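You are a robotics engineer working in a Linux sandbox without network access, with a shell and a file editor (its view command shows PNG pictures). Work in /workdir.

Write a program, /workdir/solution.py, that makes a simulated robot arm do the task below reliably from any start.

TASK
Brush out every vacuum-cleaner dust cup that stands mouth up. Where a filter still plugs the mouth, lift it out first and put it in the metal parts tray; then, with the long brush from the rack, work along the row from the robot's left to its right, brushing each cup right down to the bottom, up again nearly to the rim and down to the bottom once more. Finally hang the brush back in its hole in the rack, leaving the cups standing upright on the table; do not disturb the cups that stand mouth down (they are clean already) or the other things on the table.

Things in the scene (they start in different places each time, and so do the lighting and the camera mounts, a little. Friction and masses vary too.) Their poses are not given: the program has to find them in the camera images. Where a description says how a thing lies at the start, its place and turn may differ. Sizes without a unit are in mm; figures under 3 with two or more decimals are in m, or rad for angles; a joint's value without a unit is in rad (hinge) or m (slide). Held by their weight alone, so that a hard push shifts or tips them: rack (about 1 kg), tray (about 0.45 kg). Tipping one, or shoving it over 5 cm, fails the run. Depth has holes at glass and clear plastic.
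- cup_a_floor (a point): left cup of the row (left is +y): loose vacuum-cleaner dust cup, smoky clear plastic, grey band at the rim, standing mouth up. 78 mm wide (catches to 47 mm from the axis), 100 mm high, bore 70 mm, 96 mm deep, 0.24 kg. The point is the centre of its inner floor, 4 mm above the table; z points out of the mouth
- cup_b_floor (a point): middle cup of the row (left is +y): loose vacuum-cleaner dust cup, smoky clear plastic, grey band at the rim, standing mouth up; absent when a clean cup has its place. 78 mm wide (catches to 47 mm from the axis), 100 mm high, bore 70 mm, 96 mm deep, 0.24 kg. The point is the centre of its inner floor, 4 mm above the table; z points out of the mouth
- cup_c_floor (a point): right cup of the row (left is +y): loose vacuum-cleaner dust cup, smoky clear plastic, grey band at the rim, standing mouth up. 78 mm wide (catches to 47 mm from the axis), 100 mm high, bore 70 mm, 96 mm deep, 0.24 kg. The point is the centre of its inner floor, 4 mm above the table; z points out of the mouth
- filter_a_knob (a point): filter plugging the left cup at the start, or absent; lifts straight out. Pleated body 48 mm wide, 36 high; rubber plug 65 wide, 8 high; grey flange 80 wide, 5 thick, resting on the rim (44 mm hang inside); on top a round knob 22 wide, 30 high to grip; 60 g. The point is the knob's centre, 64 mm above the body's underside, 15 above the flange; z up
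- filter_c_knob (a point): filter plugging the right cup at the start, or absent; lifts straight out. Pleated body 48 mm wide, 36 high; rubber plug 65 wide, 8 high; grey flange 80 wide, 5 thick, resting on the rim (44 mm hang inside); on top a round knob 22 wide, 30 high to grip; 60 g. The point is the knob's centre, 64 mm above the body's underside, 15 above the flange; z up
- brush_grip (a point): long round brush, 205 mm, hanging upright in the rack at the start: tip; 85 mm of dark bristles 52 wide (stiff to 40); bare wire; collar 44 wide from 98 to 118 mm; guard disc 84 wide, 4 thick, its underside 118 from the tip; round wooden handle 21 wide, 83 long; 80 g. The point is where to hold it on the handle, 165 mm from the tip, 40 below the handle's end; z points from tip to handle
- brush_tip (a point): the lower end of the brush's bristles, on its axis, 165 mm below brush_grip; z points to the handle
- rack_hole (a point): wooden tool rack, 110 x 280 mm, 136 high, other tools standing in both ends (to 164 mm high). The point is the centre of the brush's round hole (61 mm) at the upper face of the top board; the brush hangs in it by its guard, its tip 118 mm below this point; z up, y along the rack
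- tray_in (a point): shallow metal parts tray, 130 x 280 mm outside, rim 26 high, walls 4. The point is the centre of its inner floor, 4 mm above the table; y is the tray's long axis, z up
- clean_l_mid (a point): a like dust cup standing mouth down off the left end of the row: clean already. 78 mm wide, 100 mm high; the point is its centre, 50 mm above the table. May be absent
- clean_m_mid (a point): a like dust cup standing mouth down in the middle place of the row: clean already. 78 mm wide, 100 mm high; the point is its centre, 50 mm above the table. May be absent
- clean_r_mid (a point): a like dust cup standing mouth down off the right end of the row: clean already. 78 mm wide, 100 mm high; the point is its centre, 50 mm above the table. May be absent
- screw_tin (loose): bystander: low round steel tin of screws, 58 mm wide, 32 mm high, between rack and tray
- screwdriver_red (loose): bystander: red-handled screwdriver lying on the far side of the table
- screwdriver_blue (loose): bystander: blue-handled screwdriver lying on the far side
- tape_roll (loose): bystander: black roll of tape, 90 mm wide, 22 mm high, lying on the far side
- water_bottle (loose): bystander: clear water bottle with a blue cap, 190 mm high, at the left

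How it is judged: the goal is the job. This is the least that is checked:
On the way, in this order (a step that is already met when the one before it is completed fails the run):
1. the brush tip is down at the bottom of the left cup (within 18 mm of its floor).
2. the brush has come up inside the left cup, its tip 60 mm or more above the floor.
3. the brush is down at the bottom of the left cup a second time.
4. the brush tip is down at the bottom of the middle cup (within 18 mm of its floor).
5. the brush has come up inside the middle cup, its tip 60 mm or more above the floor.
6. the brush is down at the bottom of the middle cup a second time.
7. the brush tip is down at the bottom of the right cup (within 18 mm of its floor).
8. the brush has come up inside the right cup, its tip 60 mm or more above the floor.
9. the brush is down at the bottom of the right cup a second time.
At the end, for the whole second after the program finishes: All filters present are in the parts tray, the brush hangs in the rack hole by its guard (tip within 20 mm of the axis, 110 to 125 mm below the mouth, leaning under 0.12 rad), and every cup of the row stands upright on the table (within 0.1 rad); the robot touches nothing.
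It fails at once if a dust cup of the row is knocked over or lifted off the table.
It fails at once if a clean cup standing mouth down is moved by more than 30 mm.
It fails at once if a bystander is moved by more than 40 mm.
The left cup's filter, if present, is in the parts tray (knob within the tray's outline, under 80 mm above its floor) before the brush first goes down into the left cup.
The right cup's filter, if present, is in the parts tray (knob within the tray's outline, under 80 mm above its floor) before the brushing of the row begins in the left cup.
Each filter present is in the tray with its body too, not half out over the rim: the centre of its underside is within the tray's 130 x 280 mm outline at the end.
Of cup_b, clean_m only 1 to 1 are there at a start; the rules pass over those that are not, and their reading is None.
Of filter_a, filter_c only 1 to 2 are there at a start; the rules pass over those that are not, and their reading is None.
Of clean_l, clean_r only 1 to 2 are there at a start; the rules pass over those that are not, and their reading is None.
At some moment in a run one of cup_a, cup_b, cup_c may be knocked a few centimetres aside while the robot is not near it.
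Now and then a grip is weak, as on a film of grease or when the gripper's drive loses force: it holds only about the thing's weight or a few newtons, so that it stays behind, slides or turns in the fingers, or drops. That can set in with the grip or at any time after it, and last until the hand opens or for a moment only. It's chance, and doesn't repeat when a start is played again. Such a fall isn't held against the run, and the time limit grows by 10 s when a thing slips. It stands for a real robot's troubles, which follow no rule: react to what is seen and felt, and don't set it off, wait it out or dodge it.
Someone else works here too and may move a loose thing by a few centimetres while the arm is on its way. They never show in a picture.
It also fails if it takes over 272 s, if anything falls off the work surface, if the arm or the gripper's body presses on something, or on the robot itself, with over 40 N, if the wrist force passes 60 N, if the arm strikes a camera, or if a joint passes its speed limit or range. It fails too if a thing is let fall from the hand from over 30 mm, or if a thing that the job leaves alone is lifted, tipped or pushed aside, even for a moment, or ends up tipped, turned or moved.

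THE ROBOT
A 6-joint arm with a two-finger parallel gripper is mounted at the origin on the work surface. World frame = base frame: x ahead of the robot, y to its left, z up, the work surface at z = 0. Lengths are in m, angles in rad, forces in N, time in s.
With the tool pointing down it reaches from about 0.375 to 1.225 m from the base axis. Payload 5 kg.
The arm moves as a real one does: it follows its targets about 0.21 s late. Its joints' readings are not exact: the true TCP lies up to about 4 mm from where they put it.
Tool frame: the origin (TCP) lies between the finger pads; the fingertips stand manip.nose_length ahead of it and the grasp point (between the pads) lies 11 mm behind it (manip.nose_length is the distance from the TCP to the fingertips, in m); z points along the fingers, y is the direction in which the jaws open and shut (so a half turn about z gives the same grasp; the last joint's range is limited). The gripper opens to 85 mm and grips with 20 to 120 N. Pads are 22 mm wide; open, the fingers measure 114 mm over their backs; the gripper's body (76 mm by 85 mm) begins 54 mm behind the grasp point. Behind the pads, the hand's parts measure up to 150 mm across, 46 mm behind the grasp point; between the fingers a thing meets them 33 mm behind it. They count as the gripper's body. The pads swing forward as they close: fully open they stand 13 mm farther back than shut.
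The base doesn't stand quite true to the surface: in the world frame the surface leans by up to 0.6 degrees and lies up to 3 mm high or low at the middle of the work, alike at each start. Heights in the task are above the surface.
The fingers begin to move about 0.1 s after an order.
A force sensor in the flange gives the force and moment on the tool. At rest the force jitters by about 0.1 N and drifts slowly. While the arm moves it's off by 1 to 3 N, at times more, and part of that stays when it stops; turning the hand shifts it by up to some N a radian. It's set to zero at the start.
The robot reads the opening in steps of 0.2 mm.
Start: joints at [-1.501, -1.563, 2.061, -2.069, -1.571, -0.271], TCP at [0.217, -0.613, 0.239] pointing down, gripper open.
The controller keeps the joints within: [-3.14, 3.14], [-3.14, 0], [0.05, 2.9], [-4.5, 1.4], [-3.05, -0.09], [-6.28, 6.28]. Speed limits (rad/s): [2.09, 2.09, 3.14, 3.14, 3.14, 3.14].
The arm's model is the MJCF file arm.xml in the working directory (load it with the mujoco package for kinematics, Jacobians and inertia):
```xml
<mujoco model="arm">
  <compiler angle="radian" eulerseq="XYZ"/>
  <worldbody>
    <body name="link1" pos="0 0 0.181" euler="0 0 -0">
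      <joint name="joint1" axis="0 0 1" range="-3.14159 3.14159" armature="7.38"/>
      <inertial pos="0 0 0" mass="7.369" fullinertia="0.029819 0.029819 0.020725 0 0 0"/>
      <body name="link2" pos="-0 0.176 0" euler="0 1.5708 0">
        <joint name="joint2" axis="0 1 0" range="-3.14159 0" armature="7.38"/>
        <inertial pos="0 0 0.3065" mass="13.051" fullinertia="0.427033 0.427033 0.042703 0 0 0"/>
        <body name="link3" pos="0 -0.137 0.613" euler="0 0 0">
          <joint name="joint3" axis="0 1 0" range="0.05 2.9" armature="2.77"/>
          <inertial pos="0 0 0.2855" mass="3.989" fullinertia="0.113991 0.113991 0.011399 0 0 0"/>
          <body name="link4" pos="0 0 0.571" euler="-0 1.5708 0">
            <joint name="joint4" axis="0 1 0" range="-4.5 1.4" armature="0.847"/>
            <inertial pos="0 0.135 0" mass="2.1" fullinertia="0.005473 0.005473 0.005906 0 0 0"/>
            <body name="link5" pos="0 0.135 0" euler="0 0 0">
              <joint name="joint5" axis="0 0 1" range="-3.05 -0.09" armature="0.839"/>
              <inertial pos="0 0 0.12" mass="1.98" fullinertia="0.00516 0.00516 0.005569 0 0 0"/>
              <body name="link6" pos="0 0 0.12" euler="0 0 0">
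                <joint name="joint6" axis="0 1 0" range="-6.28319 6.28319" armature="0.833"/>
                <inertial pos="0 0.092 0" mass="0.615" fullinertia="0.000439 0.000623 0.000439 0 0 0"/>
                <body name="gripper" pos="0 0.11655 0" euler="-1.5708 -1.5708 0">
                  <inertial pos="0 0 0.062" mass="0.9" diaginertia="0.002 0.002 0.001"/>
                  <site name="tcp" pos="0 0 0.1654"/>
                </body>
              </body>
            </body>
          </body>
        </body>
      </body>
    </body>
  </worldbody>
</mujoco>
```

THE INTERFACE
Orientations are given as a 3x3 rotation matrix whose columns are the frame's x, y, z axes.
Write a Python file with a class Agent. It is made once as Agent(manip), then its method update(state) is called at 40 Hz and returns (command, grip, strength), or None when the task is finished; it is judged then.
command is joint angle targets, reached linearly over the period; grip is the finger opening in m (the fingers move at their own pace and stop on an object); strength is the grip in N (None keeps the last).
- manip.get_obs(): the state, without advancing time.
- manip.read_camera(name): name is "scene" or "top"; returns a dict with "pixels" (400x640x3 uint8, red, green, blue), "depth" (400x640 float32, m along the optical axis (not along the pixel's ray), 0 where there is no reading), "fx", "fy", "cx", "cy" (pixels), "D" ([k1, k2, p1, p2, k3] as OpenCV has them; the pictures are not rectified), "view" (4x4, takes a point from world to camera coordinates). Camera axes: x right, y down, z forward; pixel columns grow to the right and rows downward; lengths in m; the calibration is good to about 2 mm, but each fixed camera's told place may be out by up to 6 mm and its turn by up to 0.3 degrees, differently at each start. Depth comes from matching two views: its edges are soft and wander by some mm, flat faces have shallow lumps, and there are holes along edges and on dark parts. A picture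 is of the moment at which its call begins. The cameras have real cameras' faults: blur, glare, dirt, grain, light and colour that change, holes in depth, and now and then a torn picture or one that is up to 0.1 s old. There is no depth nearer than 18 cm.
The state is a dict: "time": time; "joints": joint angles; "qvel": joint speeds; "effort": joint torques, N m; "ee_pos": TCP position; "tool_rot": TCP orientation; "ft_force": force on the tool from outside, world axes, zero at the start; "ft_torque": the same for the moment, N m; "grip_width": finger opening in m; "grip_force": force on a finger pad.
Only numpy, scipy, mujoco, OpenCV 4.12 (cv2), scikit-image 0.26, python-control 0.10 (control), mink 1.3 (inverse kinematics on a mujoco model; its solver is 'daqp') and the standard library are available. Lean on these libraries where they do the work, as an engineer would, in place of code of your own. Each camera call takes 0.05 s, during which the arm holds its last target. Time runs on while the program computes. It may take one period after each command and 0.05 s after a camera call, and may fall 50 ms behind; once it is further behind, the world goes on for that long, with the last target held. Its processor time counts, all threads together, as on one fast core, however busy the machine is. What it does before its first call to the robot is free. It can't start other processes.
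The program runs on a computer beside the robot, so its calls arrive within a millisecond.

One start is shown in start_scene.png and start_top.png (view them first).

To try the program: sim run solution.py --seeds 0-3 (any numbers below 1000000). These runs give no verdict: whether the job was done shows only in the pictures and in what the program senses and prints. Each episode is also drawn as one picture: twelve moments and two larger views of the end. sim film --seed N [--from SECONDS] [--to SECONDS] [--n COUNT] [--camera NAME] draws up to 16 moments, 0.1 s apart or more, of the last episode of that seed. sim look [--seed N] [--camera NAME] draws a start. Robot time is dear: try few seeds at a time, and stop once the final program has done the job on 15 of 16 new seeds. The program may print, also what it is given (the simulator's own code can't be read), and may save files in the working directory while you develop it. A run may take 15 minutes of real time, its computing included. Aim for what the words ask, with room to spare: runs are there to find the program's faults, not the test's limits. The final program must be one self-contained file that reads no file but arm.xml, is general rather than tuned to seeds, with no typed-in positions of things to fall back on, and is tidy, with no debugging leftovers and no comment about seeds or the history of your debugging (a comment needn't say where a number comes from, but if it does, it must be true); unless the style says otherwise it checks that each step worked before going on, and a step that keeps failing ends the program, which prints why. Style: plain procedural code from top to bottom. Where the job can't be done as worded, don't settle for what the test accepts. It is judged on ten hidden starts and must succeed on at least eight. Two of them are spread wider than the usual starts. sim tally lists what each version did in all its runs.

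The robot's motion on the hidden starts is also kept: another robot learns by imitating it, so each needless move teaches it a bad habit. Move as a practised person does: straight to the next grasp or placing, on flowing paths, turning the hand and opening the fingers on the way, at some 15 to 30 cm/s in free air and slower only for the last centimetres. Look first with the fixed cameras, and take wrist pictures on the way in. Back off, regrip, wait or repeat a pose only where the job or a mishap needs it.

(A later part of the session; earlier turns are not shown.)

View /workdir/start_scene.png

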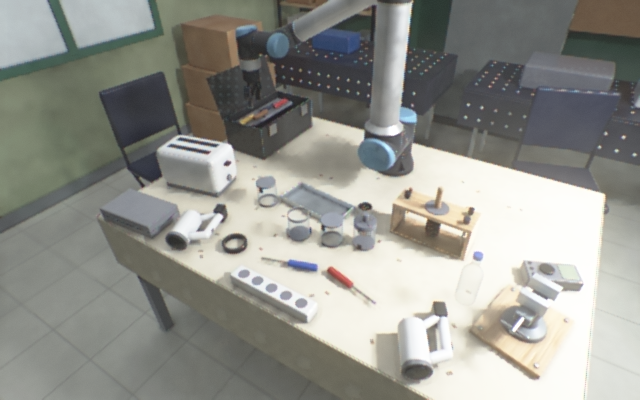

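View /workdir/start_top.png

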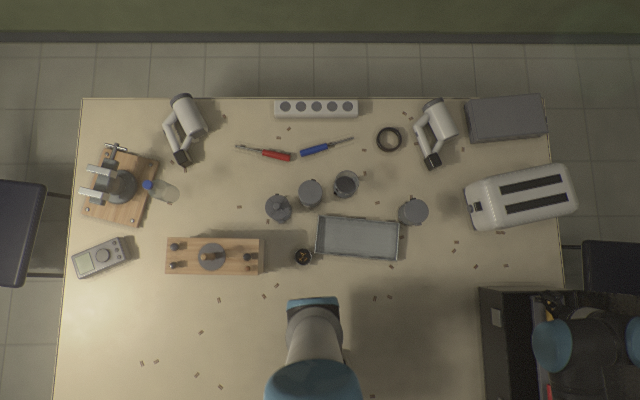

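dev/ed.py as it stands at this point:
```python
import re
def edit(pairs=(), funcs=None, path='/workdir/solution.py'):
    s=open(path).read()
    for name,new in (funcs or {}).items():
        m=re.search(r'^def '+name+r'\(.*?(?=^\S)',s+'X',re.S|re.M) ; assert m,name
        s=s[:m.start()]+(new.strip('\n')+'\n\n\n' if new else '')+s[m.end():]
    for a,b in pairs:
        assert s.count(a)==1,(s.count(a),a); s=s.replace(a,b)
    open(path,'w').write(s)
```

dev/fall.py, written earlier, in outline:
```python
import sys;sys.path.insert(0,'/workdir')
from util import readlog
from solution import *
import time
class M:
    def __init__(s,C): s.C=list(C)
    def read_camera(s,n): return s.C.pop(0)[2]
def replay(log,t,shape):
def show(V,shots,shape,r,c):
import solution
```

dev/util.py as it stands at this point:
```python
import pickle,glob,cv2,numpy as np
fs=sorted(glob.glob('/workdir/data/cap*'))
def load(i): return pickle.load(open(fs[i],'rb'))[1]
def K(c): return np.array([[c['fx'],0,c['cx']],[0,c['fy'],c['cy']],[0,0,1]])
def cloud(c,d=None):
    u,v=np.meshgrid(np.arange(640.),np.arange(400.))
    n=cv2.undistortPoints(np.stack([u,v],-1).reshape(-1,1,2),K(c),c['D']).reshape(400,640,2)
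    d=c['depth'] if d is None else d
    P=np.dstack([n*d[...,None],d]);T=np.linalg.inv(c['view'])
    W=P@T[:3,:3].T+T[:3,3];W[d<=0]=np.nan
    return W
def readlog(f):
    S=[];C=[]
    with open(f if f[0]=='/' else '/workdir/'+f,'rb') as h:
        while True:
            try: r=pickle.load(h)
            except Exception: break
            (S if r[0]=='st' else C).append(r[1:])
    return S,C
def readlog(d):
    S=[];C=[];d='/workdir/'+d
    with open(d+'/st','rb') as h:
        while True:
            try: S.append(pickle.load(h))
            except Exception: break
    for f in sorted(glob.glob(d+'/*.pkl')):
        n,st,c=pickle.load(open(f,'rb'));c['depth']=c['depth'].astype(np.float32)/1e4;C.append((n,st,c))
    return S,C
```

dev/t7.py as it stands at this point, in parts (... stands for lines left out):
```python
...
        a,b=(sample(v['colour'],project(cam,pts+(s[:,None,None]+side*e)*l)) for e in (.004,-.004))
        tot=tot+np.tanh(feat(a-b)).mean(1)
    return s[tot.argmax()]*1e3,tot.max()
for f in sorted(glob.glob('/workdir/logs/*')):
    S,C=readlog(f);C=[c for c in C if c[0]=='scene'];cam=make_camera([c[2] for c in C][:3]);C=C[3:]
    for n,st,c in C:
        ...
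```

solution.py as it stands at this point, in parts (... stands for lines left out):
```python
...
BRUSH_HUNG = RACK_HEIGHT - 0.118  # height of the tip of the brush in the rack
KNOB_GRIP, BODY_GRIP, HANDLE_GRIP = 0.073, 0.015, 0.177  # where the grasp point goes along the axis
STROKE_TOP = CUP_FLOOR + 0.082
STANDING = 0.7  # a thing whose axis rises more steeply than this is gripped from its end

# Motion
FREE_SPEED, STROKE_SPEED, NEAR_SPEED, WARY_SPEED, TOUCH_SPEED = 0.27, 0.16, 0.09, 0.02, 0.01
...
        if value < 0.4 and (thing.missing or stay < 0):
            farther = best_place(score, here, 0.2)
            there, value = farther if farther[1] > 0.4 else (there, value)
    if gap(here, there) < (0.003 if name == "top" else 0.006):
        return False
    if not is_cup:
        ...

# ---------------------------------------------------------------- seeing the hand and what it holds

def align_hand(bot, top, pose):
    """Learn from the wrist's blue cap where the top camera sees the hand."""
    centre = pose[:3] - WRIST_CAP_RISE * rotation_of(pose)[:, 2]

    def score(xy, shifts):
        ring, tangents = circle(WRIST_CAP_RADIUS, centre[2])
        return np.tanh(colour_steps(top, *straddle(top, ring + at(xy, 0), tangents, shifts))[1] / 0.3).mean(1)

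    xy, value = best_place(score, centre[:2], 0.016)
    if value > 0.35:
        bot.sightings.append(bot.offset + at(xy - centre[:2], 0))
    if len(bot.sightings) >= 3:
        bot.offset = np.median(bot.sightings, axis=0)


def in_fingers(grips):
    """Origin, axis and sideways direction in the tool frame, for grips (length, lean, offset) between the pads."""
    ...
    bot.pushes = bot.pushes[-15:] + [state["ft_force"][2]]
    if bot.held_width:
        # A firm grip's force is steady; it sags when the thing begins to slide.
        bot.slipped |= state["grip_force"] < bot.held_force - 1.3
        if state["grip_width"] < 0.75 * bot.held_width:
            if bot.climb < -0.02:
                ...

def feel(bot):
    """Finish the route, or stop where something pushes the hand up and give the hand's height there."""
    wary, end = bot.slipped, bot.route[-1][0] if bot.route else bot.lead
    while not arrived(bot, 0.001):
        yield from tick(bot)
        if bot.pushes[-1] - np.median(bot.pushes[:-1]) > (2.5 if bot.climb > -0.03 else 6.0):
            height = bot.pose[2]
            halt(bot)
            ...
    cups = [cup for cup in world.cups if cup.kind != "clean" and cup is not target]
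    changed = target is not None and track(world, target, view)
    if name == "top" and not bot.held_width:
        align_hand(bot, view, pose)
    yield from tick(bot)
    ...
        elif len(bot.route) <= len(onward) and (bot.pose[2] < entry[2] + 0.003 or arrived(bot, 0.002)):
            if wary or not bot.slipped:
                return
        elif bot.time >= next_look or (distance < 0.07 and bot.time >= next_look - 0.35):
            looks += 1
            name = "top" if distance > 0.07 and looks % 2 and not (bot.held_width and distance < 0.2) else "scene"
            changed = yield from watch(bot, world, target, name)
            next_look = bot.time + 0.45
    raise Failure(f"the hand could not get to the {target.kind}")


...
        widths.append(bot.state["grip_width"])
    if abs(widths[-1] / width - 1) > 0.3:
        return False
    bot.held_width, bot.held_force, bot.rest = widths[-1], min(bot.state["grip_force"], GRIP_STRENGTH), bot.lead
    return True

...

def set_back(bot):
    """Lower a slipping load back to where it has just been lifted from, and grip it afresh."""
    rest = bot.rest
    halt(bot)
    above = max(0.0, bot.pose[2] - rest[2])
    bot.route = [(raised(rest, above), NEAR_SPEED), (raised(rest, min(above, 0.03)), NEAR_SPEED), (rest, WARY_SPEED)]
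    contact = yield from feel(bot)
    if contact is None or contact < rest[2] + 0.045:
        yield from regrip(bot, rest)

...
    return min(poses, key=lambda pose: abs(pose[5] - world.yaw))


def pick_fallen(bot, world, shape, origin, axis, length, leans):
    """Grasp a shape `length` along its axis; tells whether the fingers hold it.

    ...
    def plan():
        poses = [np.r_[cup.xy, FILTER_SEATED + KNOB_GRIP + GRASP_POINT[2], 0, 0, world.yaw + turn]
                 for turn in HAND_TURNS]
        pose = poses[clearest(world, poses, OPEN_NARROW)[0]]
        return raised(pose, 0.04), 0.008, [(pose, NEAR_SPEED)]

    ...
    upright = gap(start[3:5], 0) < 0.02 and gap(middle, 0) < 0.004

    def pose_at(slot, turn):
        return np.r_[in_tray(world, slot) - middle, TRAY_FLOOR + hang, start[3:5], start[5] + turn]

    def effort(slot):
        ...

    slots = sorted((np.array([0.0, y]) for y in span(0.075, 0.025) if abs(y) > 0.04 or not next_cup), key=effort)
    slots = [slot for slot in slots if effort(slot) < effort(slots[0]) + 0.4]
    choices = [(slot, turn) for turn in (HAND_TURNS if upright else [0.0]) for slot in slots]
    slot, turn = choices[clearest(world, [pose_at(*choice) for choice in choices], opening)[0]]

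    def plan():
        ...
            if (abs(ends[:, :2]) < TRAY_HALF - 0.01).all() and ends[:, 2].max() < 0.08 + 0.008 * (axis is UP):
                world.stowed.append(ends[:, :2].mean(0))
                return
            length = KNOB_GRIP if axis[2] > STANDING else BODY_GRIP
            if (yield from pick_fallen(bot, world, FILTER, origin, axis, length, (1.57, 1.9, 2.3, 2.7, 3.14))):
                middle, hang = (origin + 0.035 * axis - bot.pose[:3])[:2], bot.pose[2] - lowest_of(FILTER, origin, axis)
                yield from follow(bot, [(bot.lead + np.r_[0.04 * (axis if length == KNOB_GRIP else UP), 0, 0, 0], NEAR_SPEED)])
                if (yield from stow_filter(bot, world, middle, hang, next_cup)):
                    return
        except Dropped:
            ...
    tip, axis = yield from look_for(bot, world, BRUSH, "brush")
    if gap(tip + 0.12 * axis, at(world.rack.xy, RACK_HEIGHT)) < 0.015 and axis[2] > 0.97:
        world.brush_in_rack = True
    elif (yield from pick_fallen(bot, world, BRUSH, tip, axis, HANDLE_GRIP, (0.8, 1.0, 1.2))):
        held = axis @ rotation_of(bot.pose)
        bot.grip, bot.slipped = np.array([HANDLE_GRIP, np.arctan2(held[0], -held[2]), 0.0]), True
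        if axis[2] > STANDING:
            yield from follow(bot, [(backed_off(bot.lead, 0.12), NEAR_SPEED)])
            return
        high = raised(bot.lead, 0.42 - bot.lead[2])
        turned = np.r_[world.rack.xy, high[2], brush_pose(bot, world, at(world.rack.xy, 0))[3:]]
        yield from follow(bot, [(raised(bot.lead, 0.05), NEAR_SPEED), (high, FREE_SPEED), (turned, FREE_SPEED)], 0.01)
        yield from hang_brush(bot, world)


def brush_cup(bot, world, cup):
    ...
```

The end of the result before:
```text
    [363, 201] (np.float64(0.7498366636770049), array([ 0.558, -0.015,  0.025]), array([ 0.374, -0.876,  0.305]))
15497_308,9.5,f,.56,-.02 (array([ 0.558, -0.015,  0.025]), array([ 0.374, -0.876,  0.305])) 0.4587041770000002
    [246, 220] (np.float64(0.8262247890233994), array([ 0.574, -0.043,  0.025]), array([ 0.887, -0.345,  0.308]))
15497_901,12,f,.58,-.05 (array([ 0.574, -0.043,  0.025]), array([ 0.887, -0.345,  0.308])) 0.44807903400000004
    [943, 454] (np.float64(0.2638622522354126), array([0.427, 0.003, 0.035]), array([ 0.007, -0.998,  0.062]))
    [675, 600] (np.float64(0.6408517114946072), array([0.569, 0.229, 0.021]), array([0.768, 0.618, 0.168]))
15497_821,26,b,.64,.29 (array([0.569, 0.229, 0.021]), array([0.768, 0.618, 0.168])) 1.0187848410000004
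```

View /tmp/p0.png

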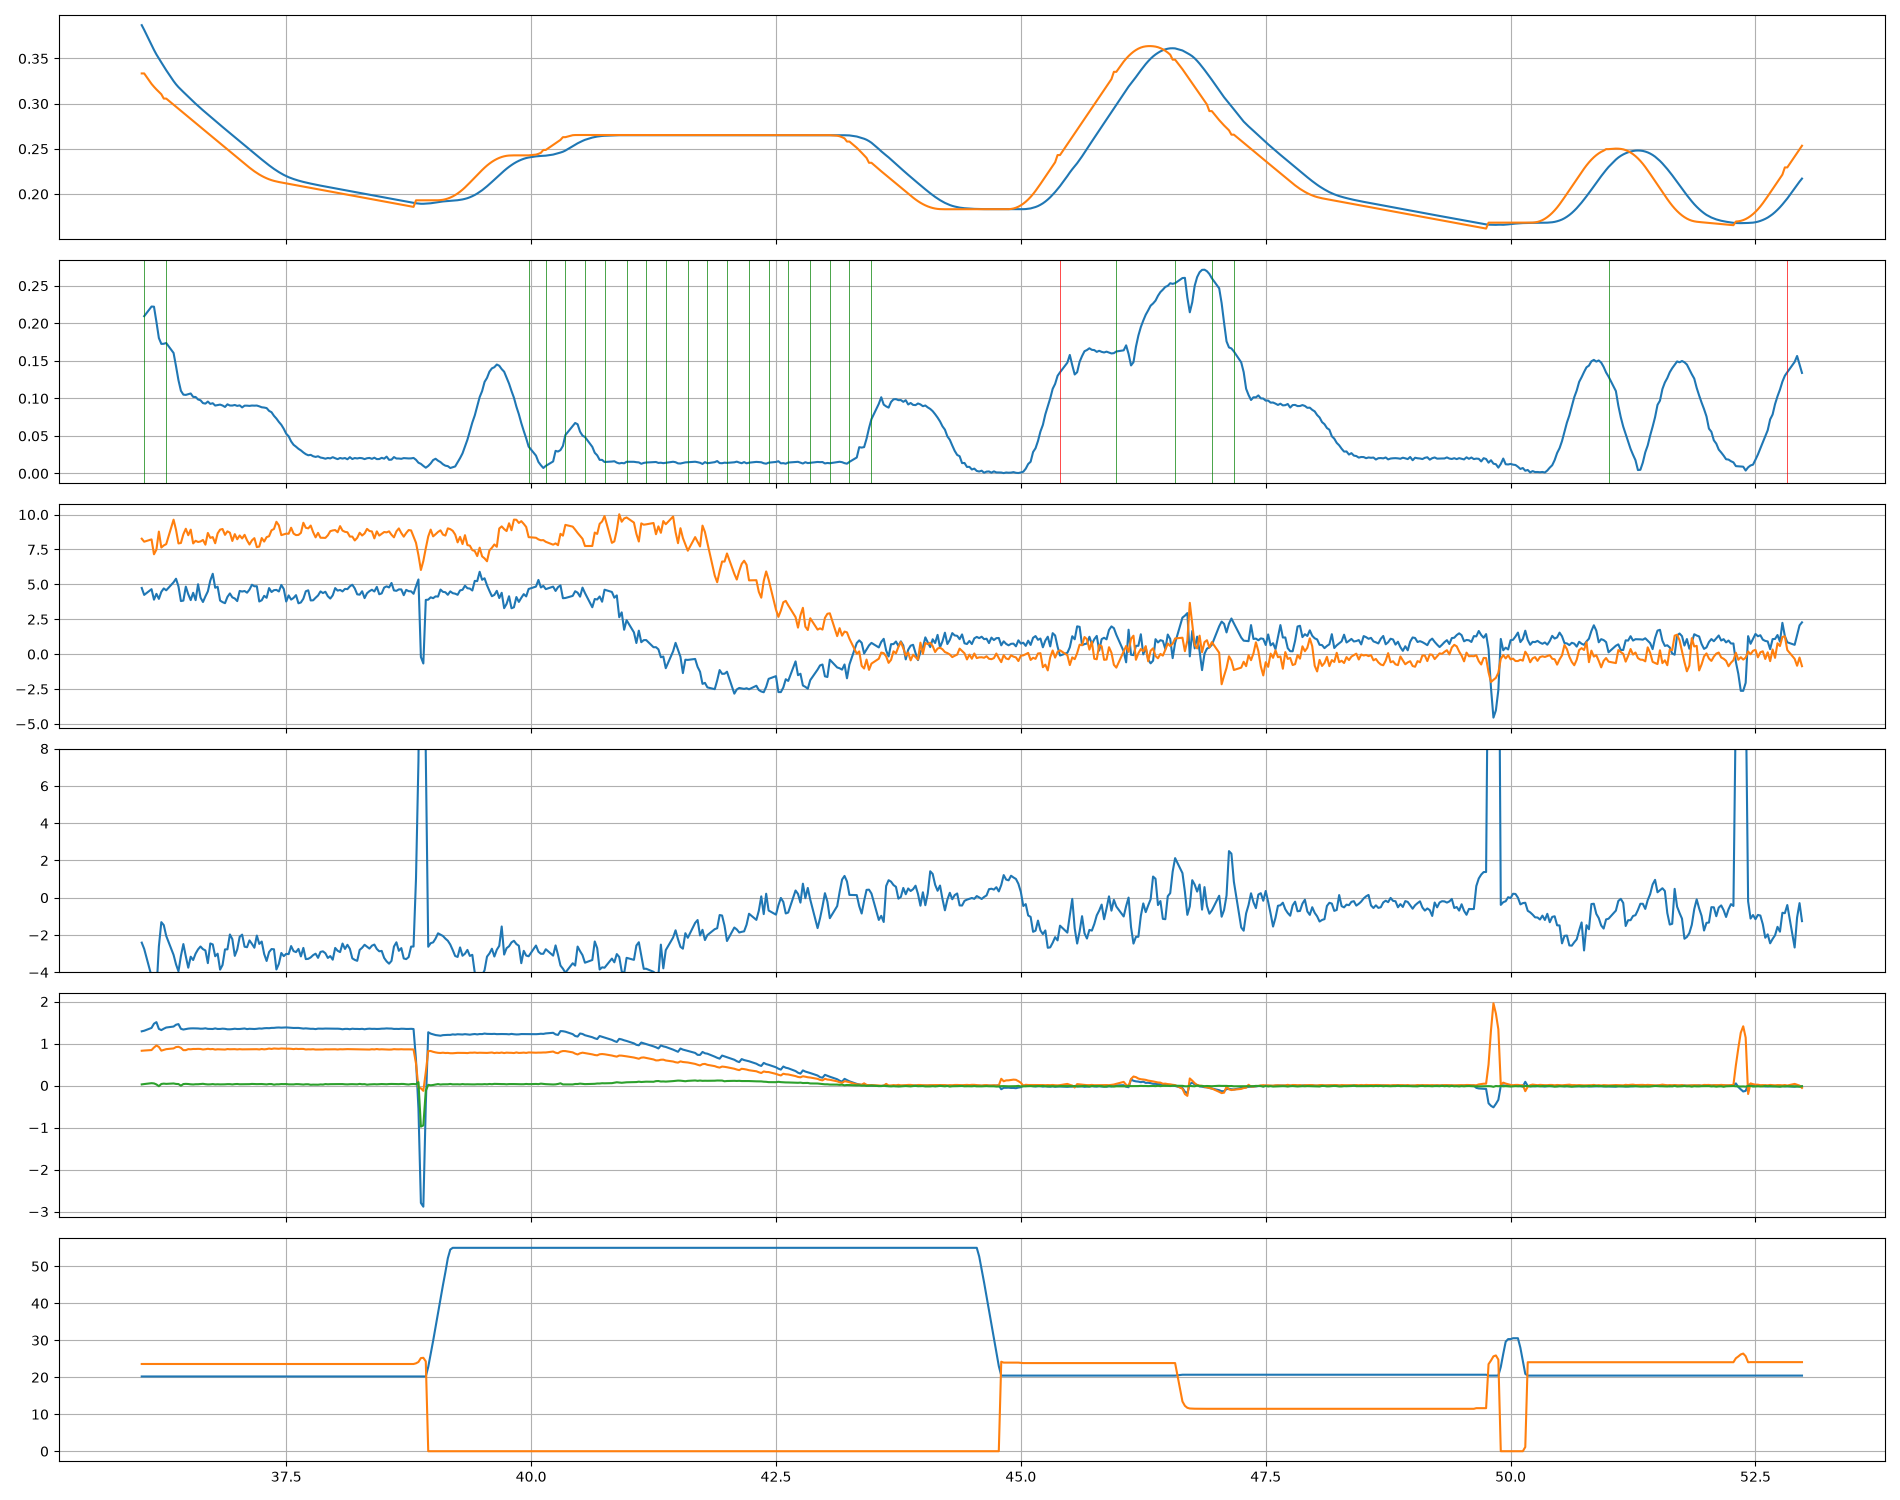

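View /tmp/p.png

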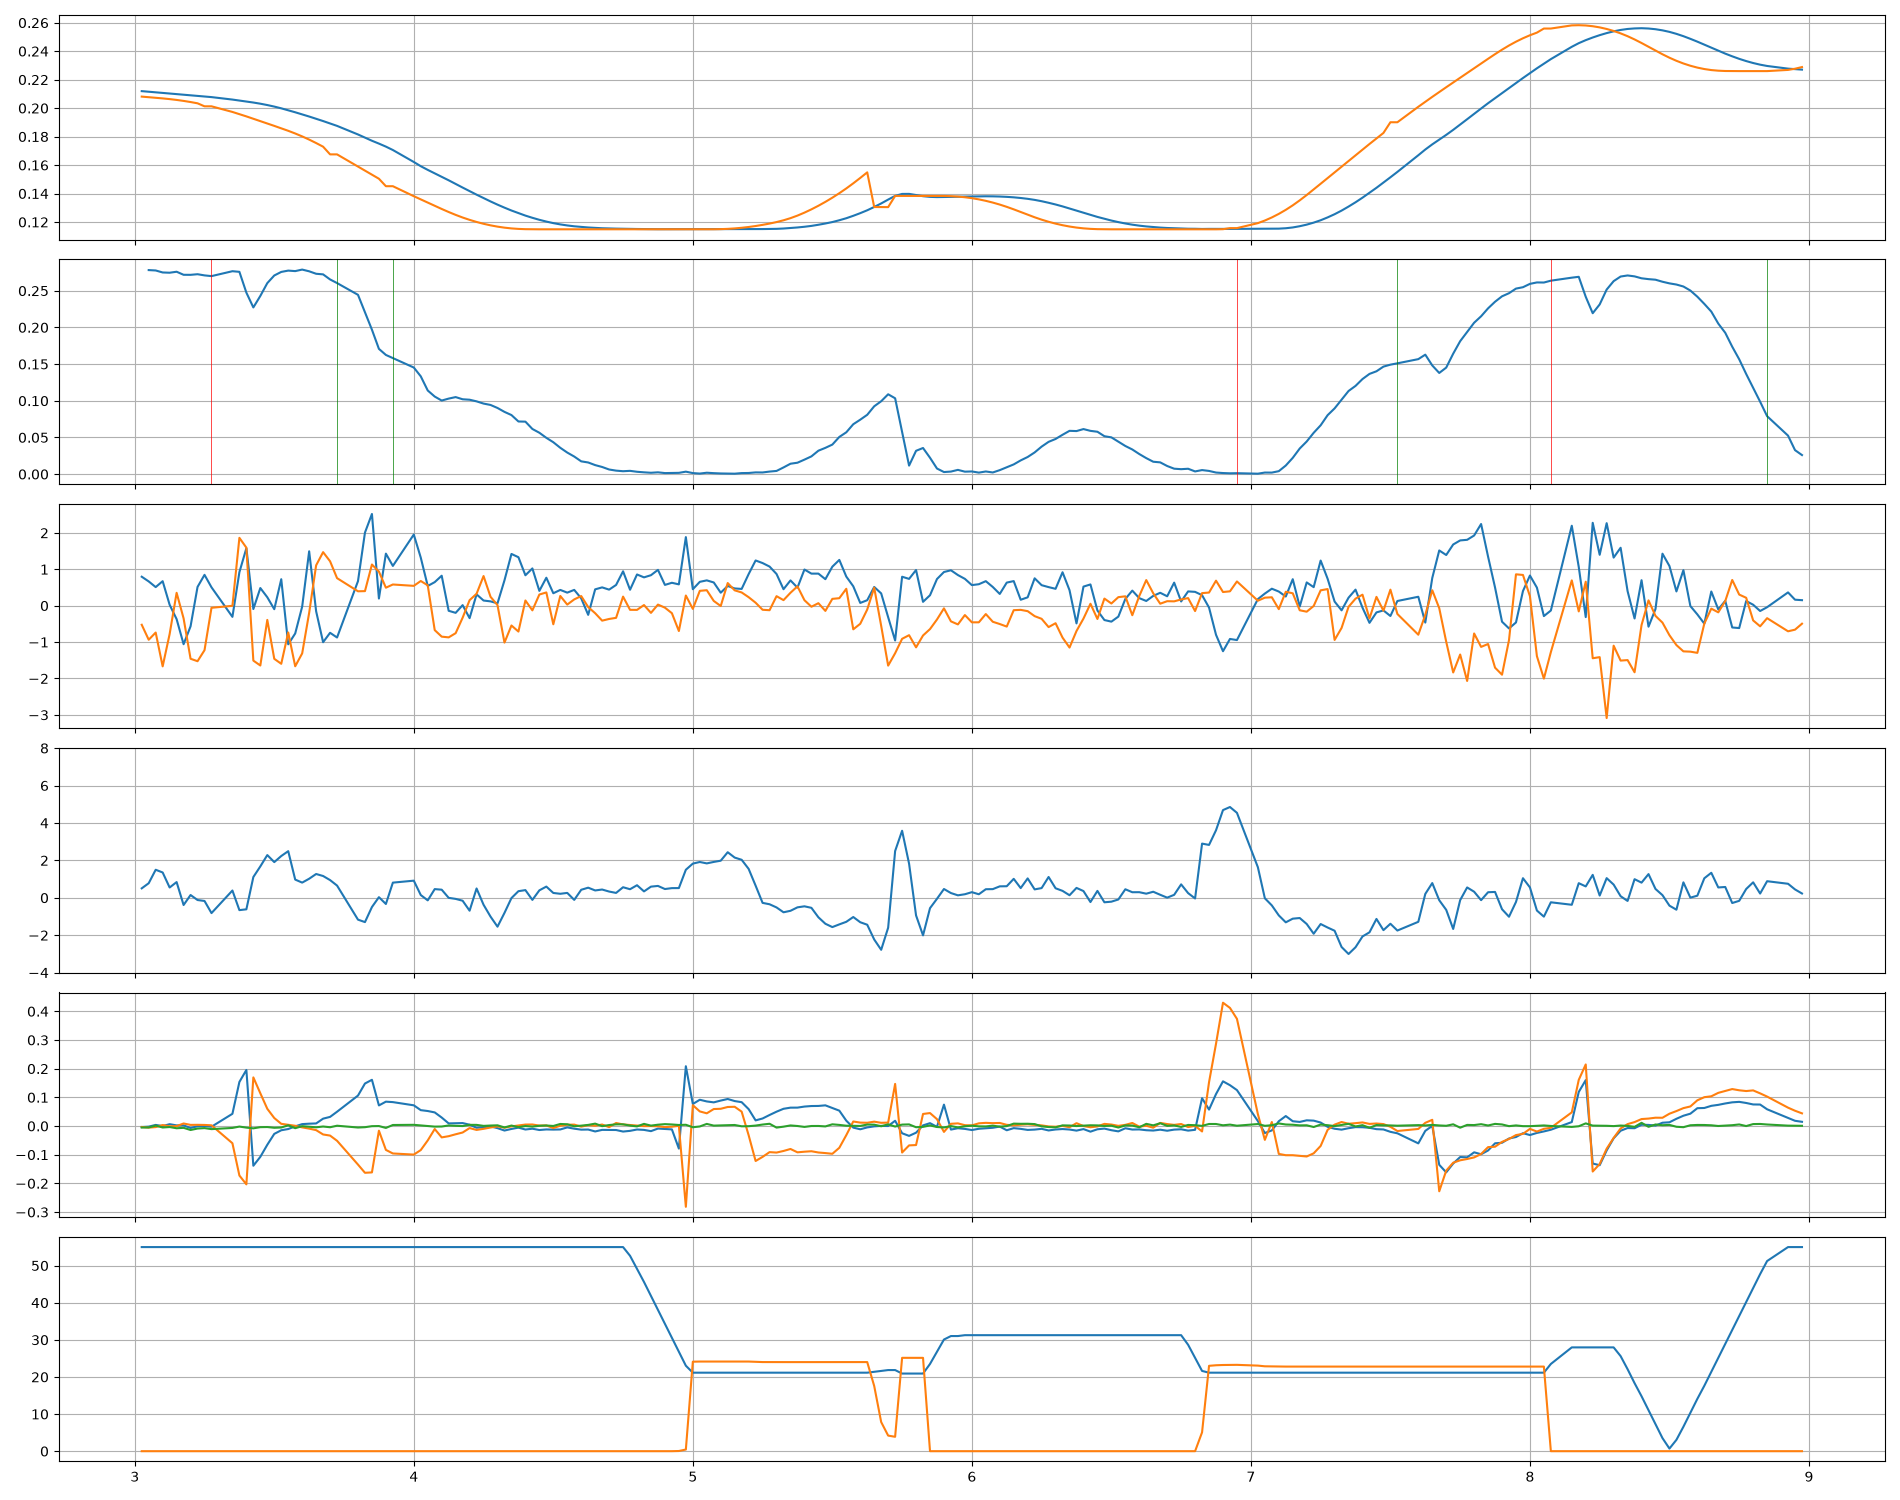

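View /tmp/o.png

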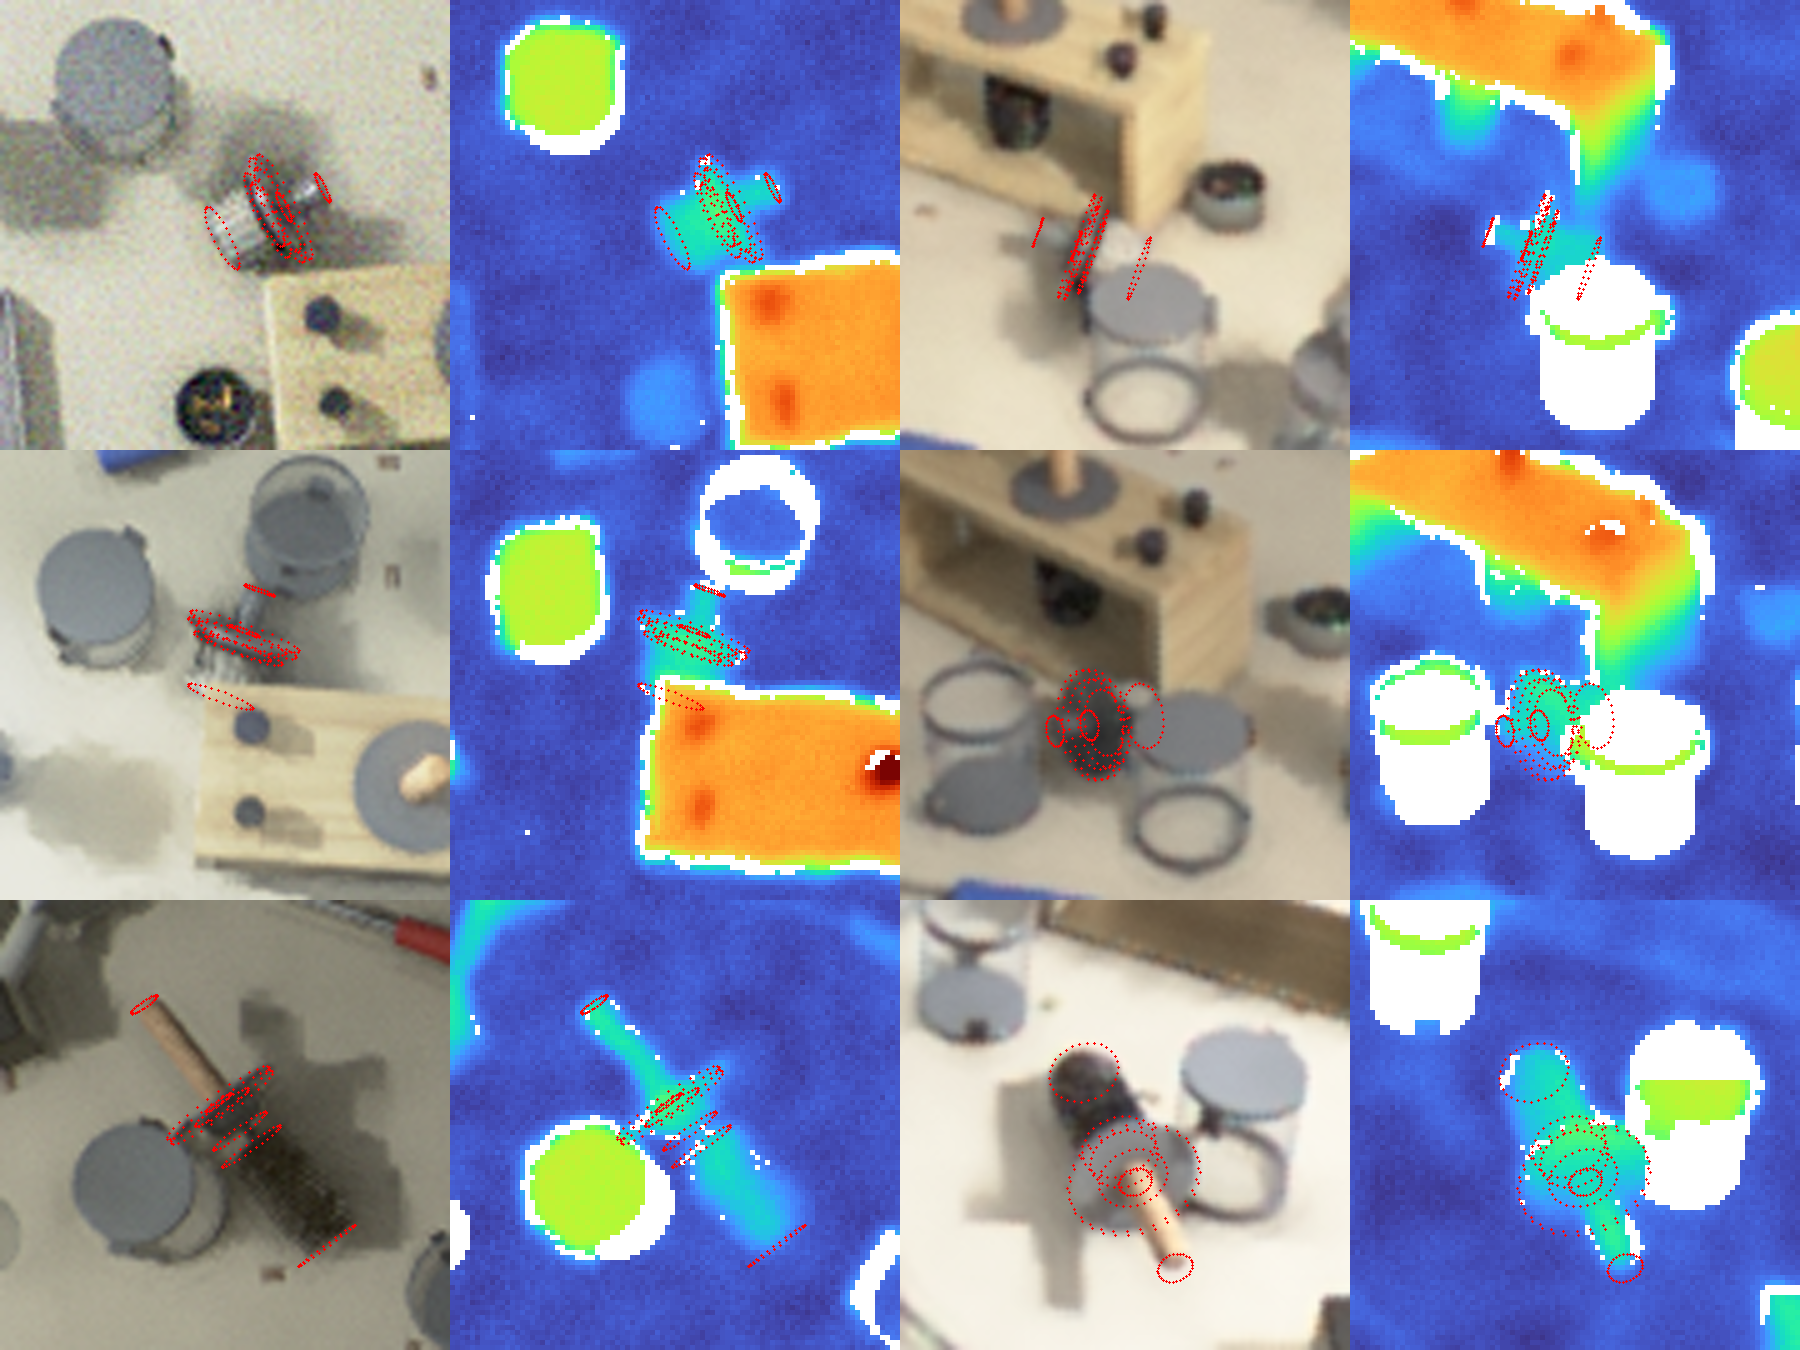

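```bash
cd /workdir/dev; python - <<'E'
from ed import edit
edit(funcs={'pick_fallen':'''
def plan_pick(world, shape, origin, axis, holds):
    """Pose, width and opening for grasping a fallen shape by one of `holds`, each (length along the axis, lean).

    The lean is the angle between the fingers and the axis; the jaws always close across the axis.
    """
    level = unit(np.cross(UP, axis)) if abs(axis[2]) < 0.97 else turn_z(world.yaw)[:, 1]
    options = []
    for roll in HAND_TURNS + (0.25, -0.25, 0.75, -0.75):
        jaw = Rotation.from_rotvec(roll * axis).apply(level)
        for length, lean in holds:
            direction = -np.cos(lean) * axis - np.sin(lean) * np.cross(axis, unit(jaw - axis * (jaw @ axis)))
            pose = grasp_pose(world, origin + length * axis, direction, jaw)
            width = 2 * next(radius for low, high, radius in shape if low <= length <= high)
            if direction[2] < -0.55 and gap(backed_off(pose, 0.28)[:2], 0) > 0.3:
                options.append((pose, width, width + 0.026))
    index, clearance = clearest(world, [(pose, opening) for pose, _, opening in options]) if options else (0, -1.0)
    if clearance < -0.008:
        raise Failure("a fallen thing lies where the hand cannot get at it")
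    return options[index]


def pick_fallen(bot, world, shape, origin, axis, holds):
    """Grasp a fallen shape and ease it away along the fingers; gives the hand's pose at the grasp, or None."""
    pose, width, bot.opening = plan_pick(world, shape, origin, axis, holds)
    before, opening = backed_off(pose, 0.07), bot.opening
    world.strays = [origin + z * axis + radius * UP for low, high, radius in shape for z in (low, high)]
    yield from follow(bot, route_over(bot, world, backed_off(pose, 0.12), 0.04) + [(before, STROKE_SPEED)])
    world.strays = []
    bot.route = [(pose, 0.04)]
    yield from feel(bot)
    pose = bot.pose if (yield from close_hand(bot, width)) else None
    if pose is None:
        yield from open_hand(bot, opening)
    bot.rest = None
    yield from follow(bot, [(raised(bot.lead, 0.01), 0.05), (raised(before, 0.01), NEAR_SPEED)])
    return pose
''','clearest':'''
def clearest(world, hands):
    """Index and clearance of the first (pose, opening) that leaves the hand room, or else of the roomiest."""
    heights, clearances = height_map(world), []
    for pose, opening in hands:
        clearances.append(hand_clearance(heights, pose, opening))
        if clearances[-1] > 0.008:
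            break
    return np.argmax(clearances), max(clearances)
''','align_hand':'''
def align_hand(bot, top, pose):
    """Learn from the wrist's blue cap where the top camera sees the hand."""
    centre = pose[:3] + WRIST_CAP_RISE * UP

    def score(xy, shifts):
        ring, tangents = circle(WRIST_CAP_RADIUS, centre[2])
        return np.tanh(colour_steps(top, *straddle(top, ring + at(xy, 0), tangents, shifts))[1] / 0.3).mean(1)

    xy, value = best_place(score, centre[:2], 0.016)
    if value > 0.35 and gap(pose[3:5], 0) < 0.01:
        bot.sightings.append(bot.offset + at(xy - centre[:2], 0))
    if len(bot.sightings) >= 3 or (len(bot.sightings) == 2 and gap(*bot.sightings) < 0.004):
        bot.offset = np.median(bot.sightings, axis=0)
'''},pairs=[
('pose = poses[clearest(world, poses, OPEN_NARROW)[0]]','pose = poses[clearest(world, [(each, OPEN_NARROW) for each in poses])[0]]'),
('clearest(world, [pose_at(*choice) for choice in choices], opening)','clearest(world, [(pose_at(*choice), opening) for choice in choices])'),
('''        return np.r_[in_tray(world, slot) - middle, TRAY_FLOOR + hang, start[3:5], start[5] + turn]''',
'''        spin = turn_z(turn)[:2, :2]
        return np.r_[in_tray(world, slot) - spin @ middle, TRAY_FLOOR + hang, spin @ start[3:5], start[5] + turn]'''),
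('for turn in (HAND_TURNS if upright else [0.0]) for slot in slots]','''for turn in HAND_TURNS + (-1.57,) for slot in slots]
    choices = [choice for choice in choices if gap(backed_off(pose_at(*choice), 0.28)[:2], 0) > 0.3] or choices'''),
('''            length = KNOB_GRIP if axis[2] > STANDING else BODY_GRIP
            if (yield from pick_fallen(bot, world, FILTER, origin, axis, length, (1.57, 1.9, 2.3, 2.7, 3.14))):
                middle, hang = (origin + 0.035 * axis - bot.pose[:3])[:2], bot.pose[2] - lowest_of(FILTER, origin, axis)
                yield from follow(bot, [(bot.lead + np.r_[0.04 * (axis if length == KNOB_GRIP else UP), 0, 0, 0], NEAR_SPEED)])
''','''            grasp = yield from pick_fallen(bot, world, FILTER, origin, axis, FILTER_HOLDS)
            if grasp is not None:
                middle, hang = (origin + 0.035 * axis - grasp[:3])[:2], grasp[2] - lowest_of(FILTER, origin, axis)
'''),
('''    elif (yield from pick_fallen(bot, world, BRUSH, tip, axis, HANDLE_GRIP, (0.8, 1.0, 1.2))):
        held = axis @ rotation_of(bot.pose)
        bot.grip, bot.slipped = np.array([HANDLE_GRIP, np.arctan2(held[0], -held[2]), 0.0]), True
        if axis[2] > STANDING:
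            yield from follow(bot, [(backed_off(bot.lead, 0.12), NEAR_SPEED)])
            return
        high = raised(bot.lead, 0.42 - bot.lead[2])
        turned = np.r_[world.rack.xy, high[2], brush_pose(bot, world, at(world.rack.xy, 0))[3:]]
        yield from follow(bot, [(raised(bot.lead, 0.05), NEAR_SPEED), (high, FREE_SPEED), (turned, FREE_SPEED)], 0.01)
        yield from hang_brush(bot, world)
''','''        return
    grasp = yield from pick_fallen(bot, world, BRUSH, tip, axis, BRUSH_HOLDS)
    if grasp is None:
        return
    held = axis @ rotation_of(grasp)
    bot.grip, bot.slipped = np.array([HANDLE_GRIP, np.arctan2(held[0], -held[2]), 0.0]), True
    if abs(bot.grip[1]) < 0.1:
        yield from follow(bot, [(backed_off(grasp, 0.13), STROKE_SPEED)])
        return
    high = raised(bot.lead, 0.42 - bot.lead[2])
    turned = np.r_[world.rack.xy, high[2], brush_pose(bot, world, at(world.rack.xy, 0))[3:]]
    yield from follow(bot, [(high, FREE_SPEED), (turned, FREE_SPEED)], 0.01)
    yield from hang_brush(bot, world)
'''),
('''STANDING = 0.7  # a thing whose axis rises more steeply than this is gripped from its end
''','''# Ways to hold a fallen thing, best first: (place along its axis, angle between the fingers and the axis)
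FILTER_HOLDS = ((KNOB_GRIP, 0.0), (BODY_GRIP, 1.57), (BODY_GRIP, 1.9), (KNOB_GRIP, 0.7), (KNOB_GRIP, 1.0),
                (KNOB_GRIP, 1.25), (KNOB_GRIP, 1.5), (BODY_GRIP, 2.3), (BODY_GRIP, 2.7), (BODY_GRIP, np.pi))
BRUSH_HOLDS = tuple((HANDLE_GRIP, lean) for lean in (0.0, 0.6, 0.8, 1.0, 1.2, 1.4))
'''),
('''        if bot.pushes[-1] - np.median(bot.pushes[:-1]) > (2.5 if bot.climb > -0.03 else 6.0):''',
'''        creeping = creeping + 1 if abs(bot.climb) < 0.03 else 0
        if bot.pushes[-1] - np.median(bot.pushes[:-1]) > (2.5 if creeping > 4 else 9.0):'''),
('''    wary, end = bot.slipped, bot.route''','''    wary, creeping, end = bot.slipped, 0, bot.route'''),
('''    rest = bot.rest
    halt(bot)
    above = max(0.0, bot.pose[2] - rest[2])
''','''    rest = bot.rest
    halt(bot)
    above = max(0.0, bot.pose[2] - rest[2])
    for _ in range(8):
        yield from tick(bot)
'''),
('min(bot.state["grip_force"], GRIP_STRENGTH)','bot.state["grip_force"]'),
('bot.held_force - 1.3','bot.held_force - 1.6'),
('(0.003 if name == "top" else 0.006)','(0.003 if name == "top" else 0.008)'),
('''            looks += 1
            name = "top" if distance > 0.07 and looks % 2 and not (bot.held_width and distance < 0.2) else "scene"
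            changed = yield from watch(bot, world, target, name)
            next_look = bot.time + 0.45
''','''            # Near the target the wrist hides it from the top camera, which then only serves to align the hand.
            aligning = not bot.held_width and len(bot.sightings) < 4
            if distance > 0.07 and (aligning or (distance > 0.2 and looks % 2 == 0)):
                changed = yield from watch(bot, world, target, "top")
            else:
                changed = yield from watch(bot, world, target, "scene")
            looks, next_look = looks + 1, bot.time + (0.2 if aligning and bot.sightings else 0.45)
'''),
('''        elif bot.time >= next_look or (distance < 0.07 and bot.time >= next_look - 0.35):''','''        elif bot.time >= next_look or (distance < 0.07 and bot.time >= next_look - 0.3):'''),
])
E
python - <<'E'
from fall import *
for a in "15497_308,9.5,f,.56,-.02 15497_901,12,f,.58,-.05 15497_821,26,b,.64,.29 15051_457,10.5,f,.6,.22 15051_603,32,b,.61,.15".split():
        log,t,k,x,y=a.split(',');shape=BRUSH if k=='b' else FILTER;near=np.array([float(x),float(y),.06])
        w,V,*shots=replay('logs/'+log,float(t),shape)
        for c in w.cups:
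            if gap(c.xy,near[:2])<.06 and c.kind=='plugged':c.kind='open'
        r=find_fallen(w,V,shape,near)
        try:
            p=plan_pick(w,shape,*r,BRUSH_HOLDS if k=='b' else FILTER_HOLDS);print(p,hand_clearance(height_map(w),p[0],p[2]))
        except Failure as e: print(e)
from util import *
for l in sorted(glob.glob('/workdir/logs/*')):
    S=[];h=open(l+'/st','rb')
    while True:
        try:S.append(pickle.load(h))
        except Exception:break
    F=np.array([s[0]['grip_force'] for s in S]);on=np.diff(np.r_[0,F>3,0].astype(int));o=[]
    for a,b in zip(np.flatnonzero(on>0),np.flatnonzero(on<0)):
        if b-a>20:o.append('%.1f/%.1f'%(F[a+3],F[a+3]-F[a+3:b-2].min()))
    print(l[-9:],*o)
E
```

```text
    [363, 201] (np.float64(0.7498366636770049), array([ 0.558, -0.015,  0.025]), array([ 0.374, -0.876,  0.305]))
(array([ 0.58 , -0.074,  0.038,  0.423,  0.544, -1.461]), np.float64(0.022), np.float64(0.048)) 0.010963119311054058
    [246, 220] (np.float64(0.8262247890233994), array([ 0.574, -0.043,  0.025]), array([ 0.887, -0.345,  0.308]))
a fallen thing lies where the hand cannot get at it
    [943, 454] (np.float64(0.2638622522354126), array([0.427, 0.003, 0.035]), array([ 0.007, -0.998,  0.062]))
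    [675, 600] (np.float64(0.6408517114946072), array([0.569, 0.229, 0.021]), array([0.768, 0.618, 0.168]))
(array([ 0.699,  0.333,  0.043, -0.502,  0.625, -2.464]), np.float64(0.021), np.float64(0.047)) 0.028509559853660743
    [365, 368] (np.float64(0.730132132768631), array([0.596, 0.214, 0.086]), array([0.091, 0.6  , 0.794]))
(array([ 0.602,  0.251,  0.135, -0.645,  0.098, -1.721]), np.float64(0.022), np.float64(0.048)) 0.022128401549240506
    [619, 607] (np.float64(0.7078677302135226), array([0.609, 0.107, 0.01 ]), array([0.065, 0.427, 0.902]))
    [526, 334] (np.float64(-0.06863994799608442), array([ 0.449,  0.199, -0.071]), array([-0.022, -0.005,  1.   ]))
(array([ 0.62 ,  0.178,  0.16 , -0.441,  0.067, -1.722]), np.float64(0.021), np.float64(0.047)) 0.04783874352228523
14930_590 23.1/0.2 24.7/0.0 23.3/0.2
14930_769 23.1/0.2 22.1/2.4 22.4/0.1
14930_857 23.7/0.1 22.8/0.2
14930_936 24.8/0.1 24.0/0.1 23.0/18.0 22.1/0.2
s/15051_4 24.8/0.1 23.1/0.1 23.0/0.1
15051_457 23.0/0.2 21.4/16.7 23.9/0.0 23.2/0.2 22.5/0.0 25.3/0.0
15051_588 23.3/0.2 24.9/0.1 22.7/0.3 24.3/0.1
15051_603 24.5/0.1 23.0/0.3 23.9/0.2 22.8/0.4 23.2/4.8
15497_308 24.6/0.0
15497_821 24.8/0.1 23.0/0.2 24.5/0.1 23.4/0.2 23.6/0.1 24.0/12.5 24.1/0.0
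15497_901 24.2/20.3 23.2/0.4
15497_996 23.8/0.1 21.7/0.8 22.5/0.1 23.4/18.3 24.9/0.3
```

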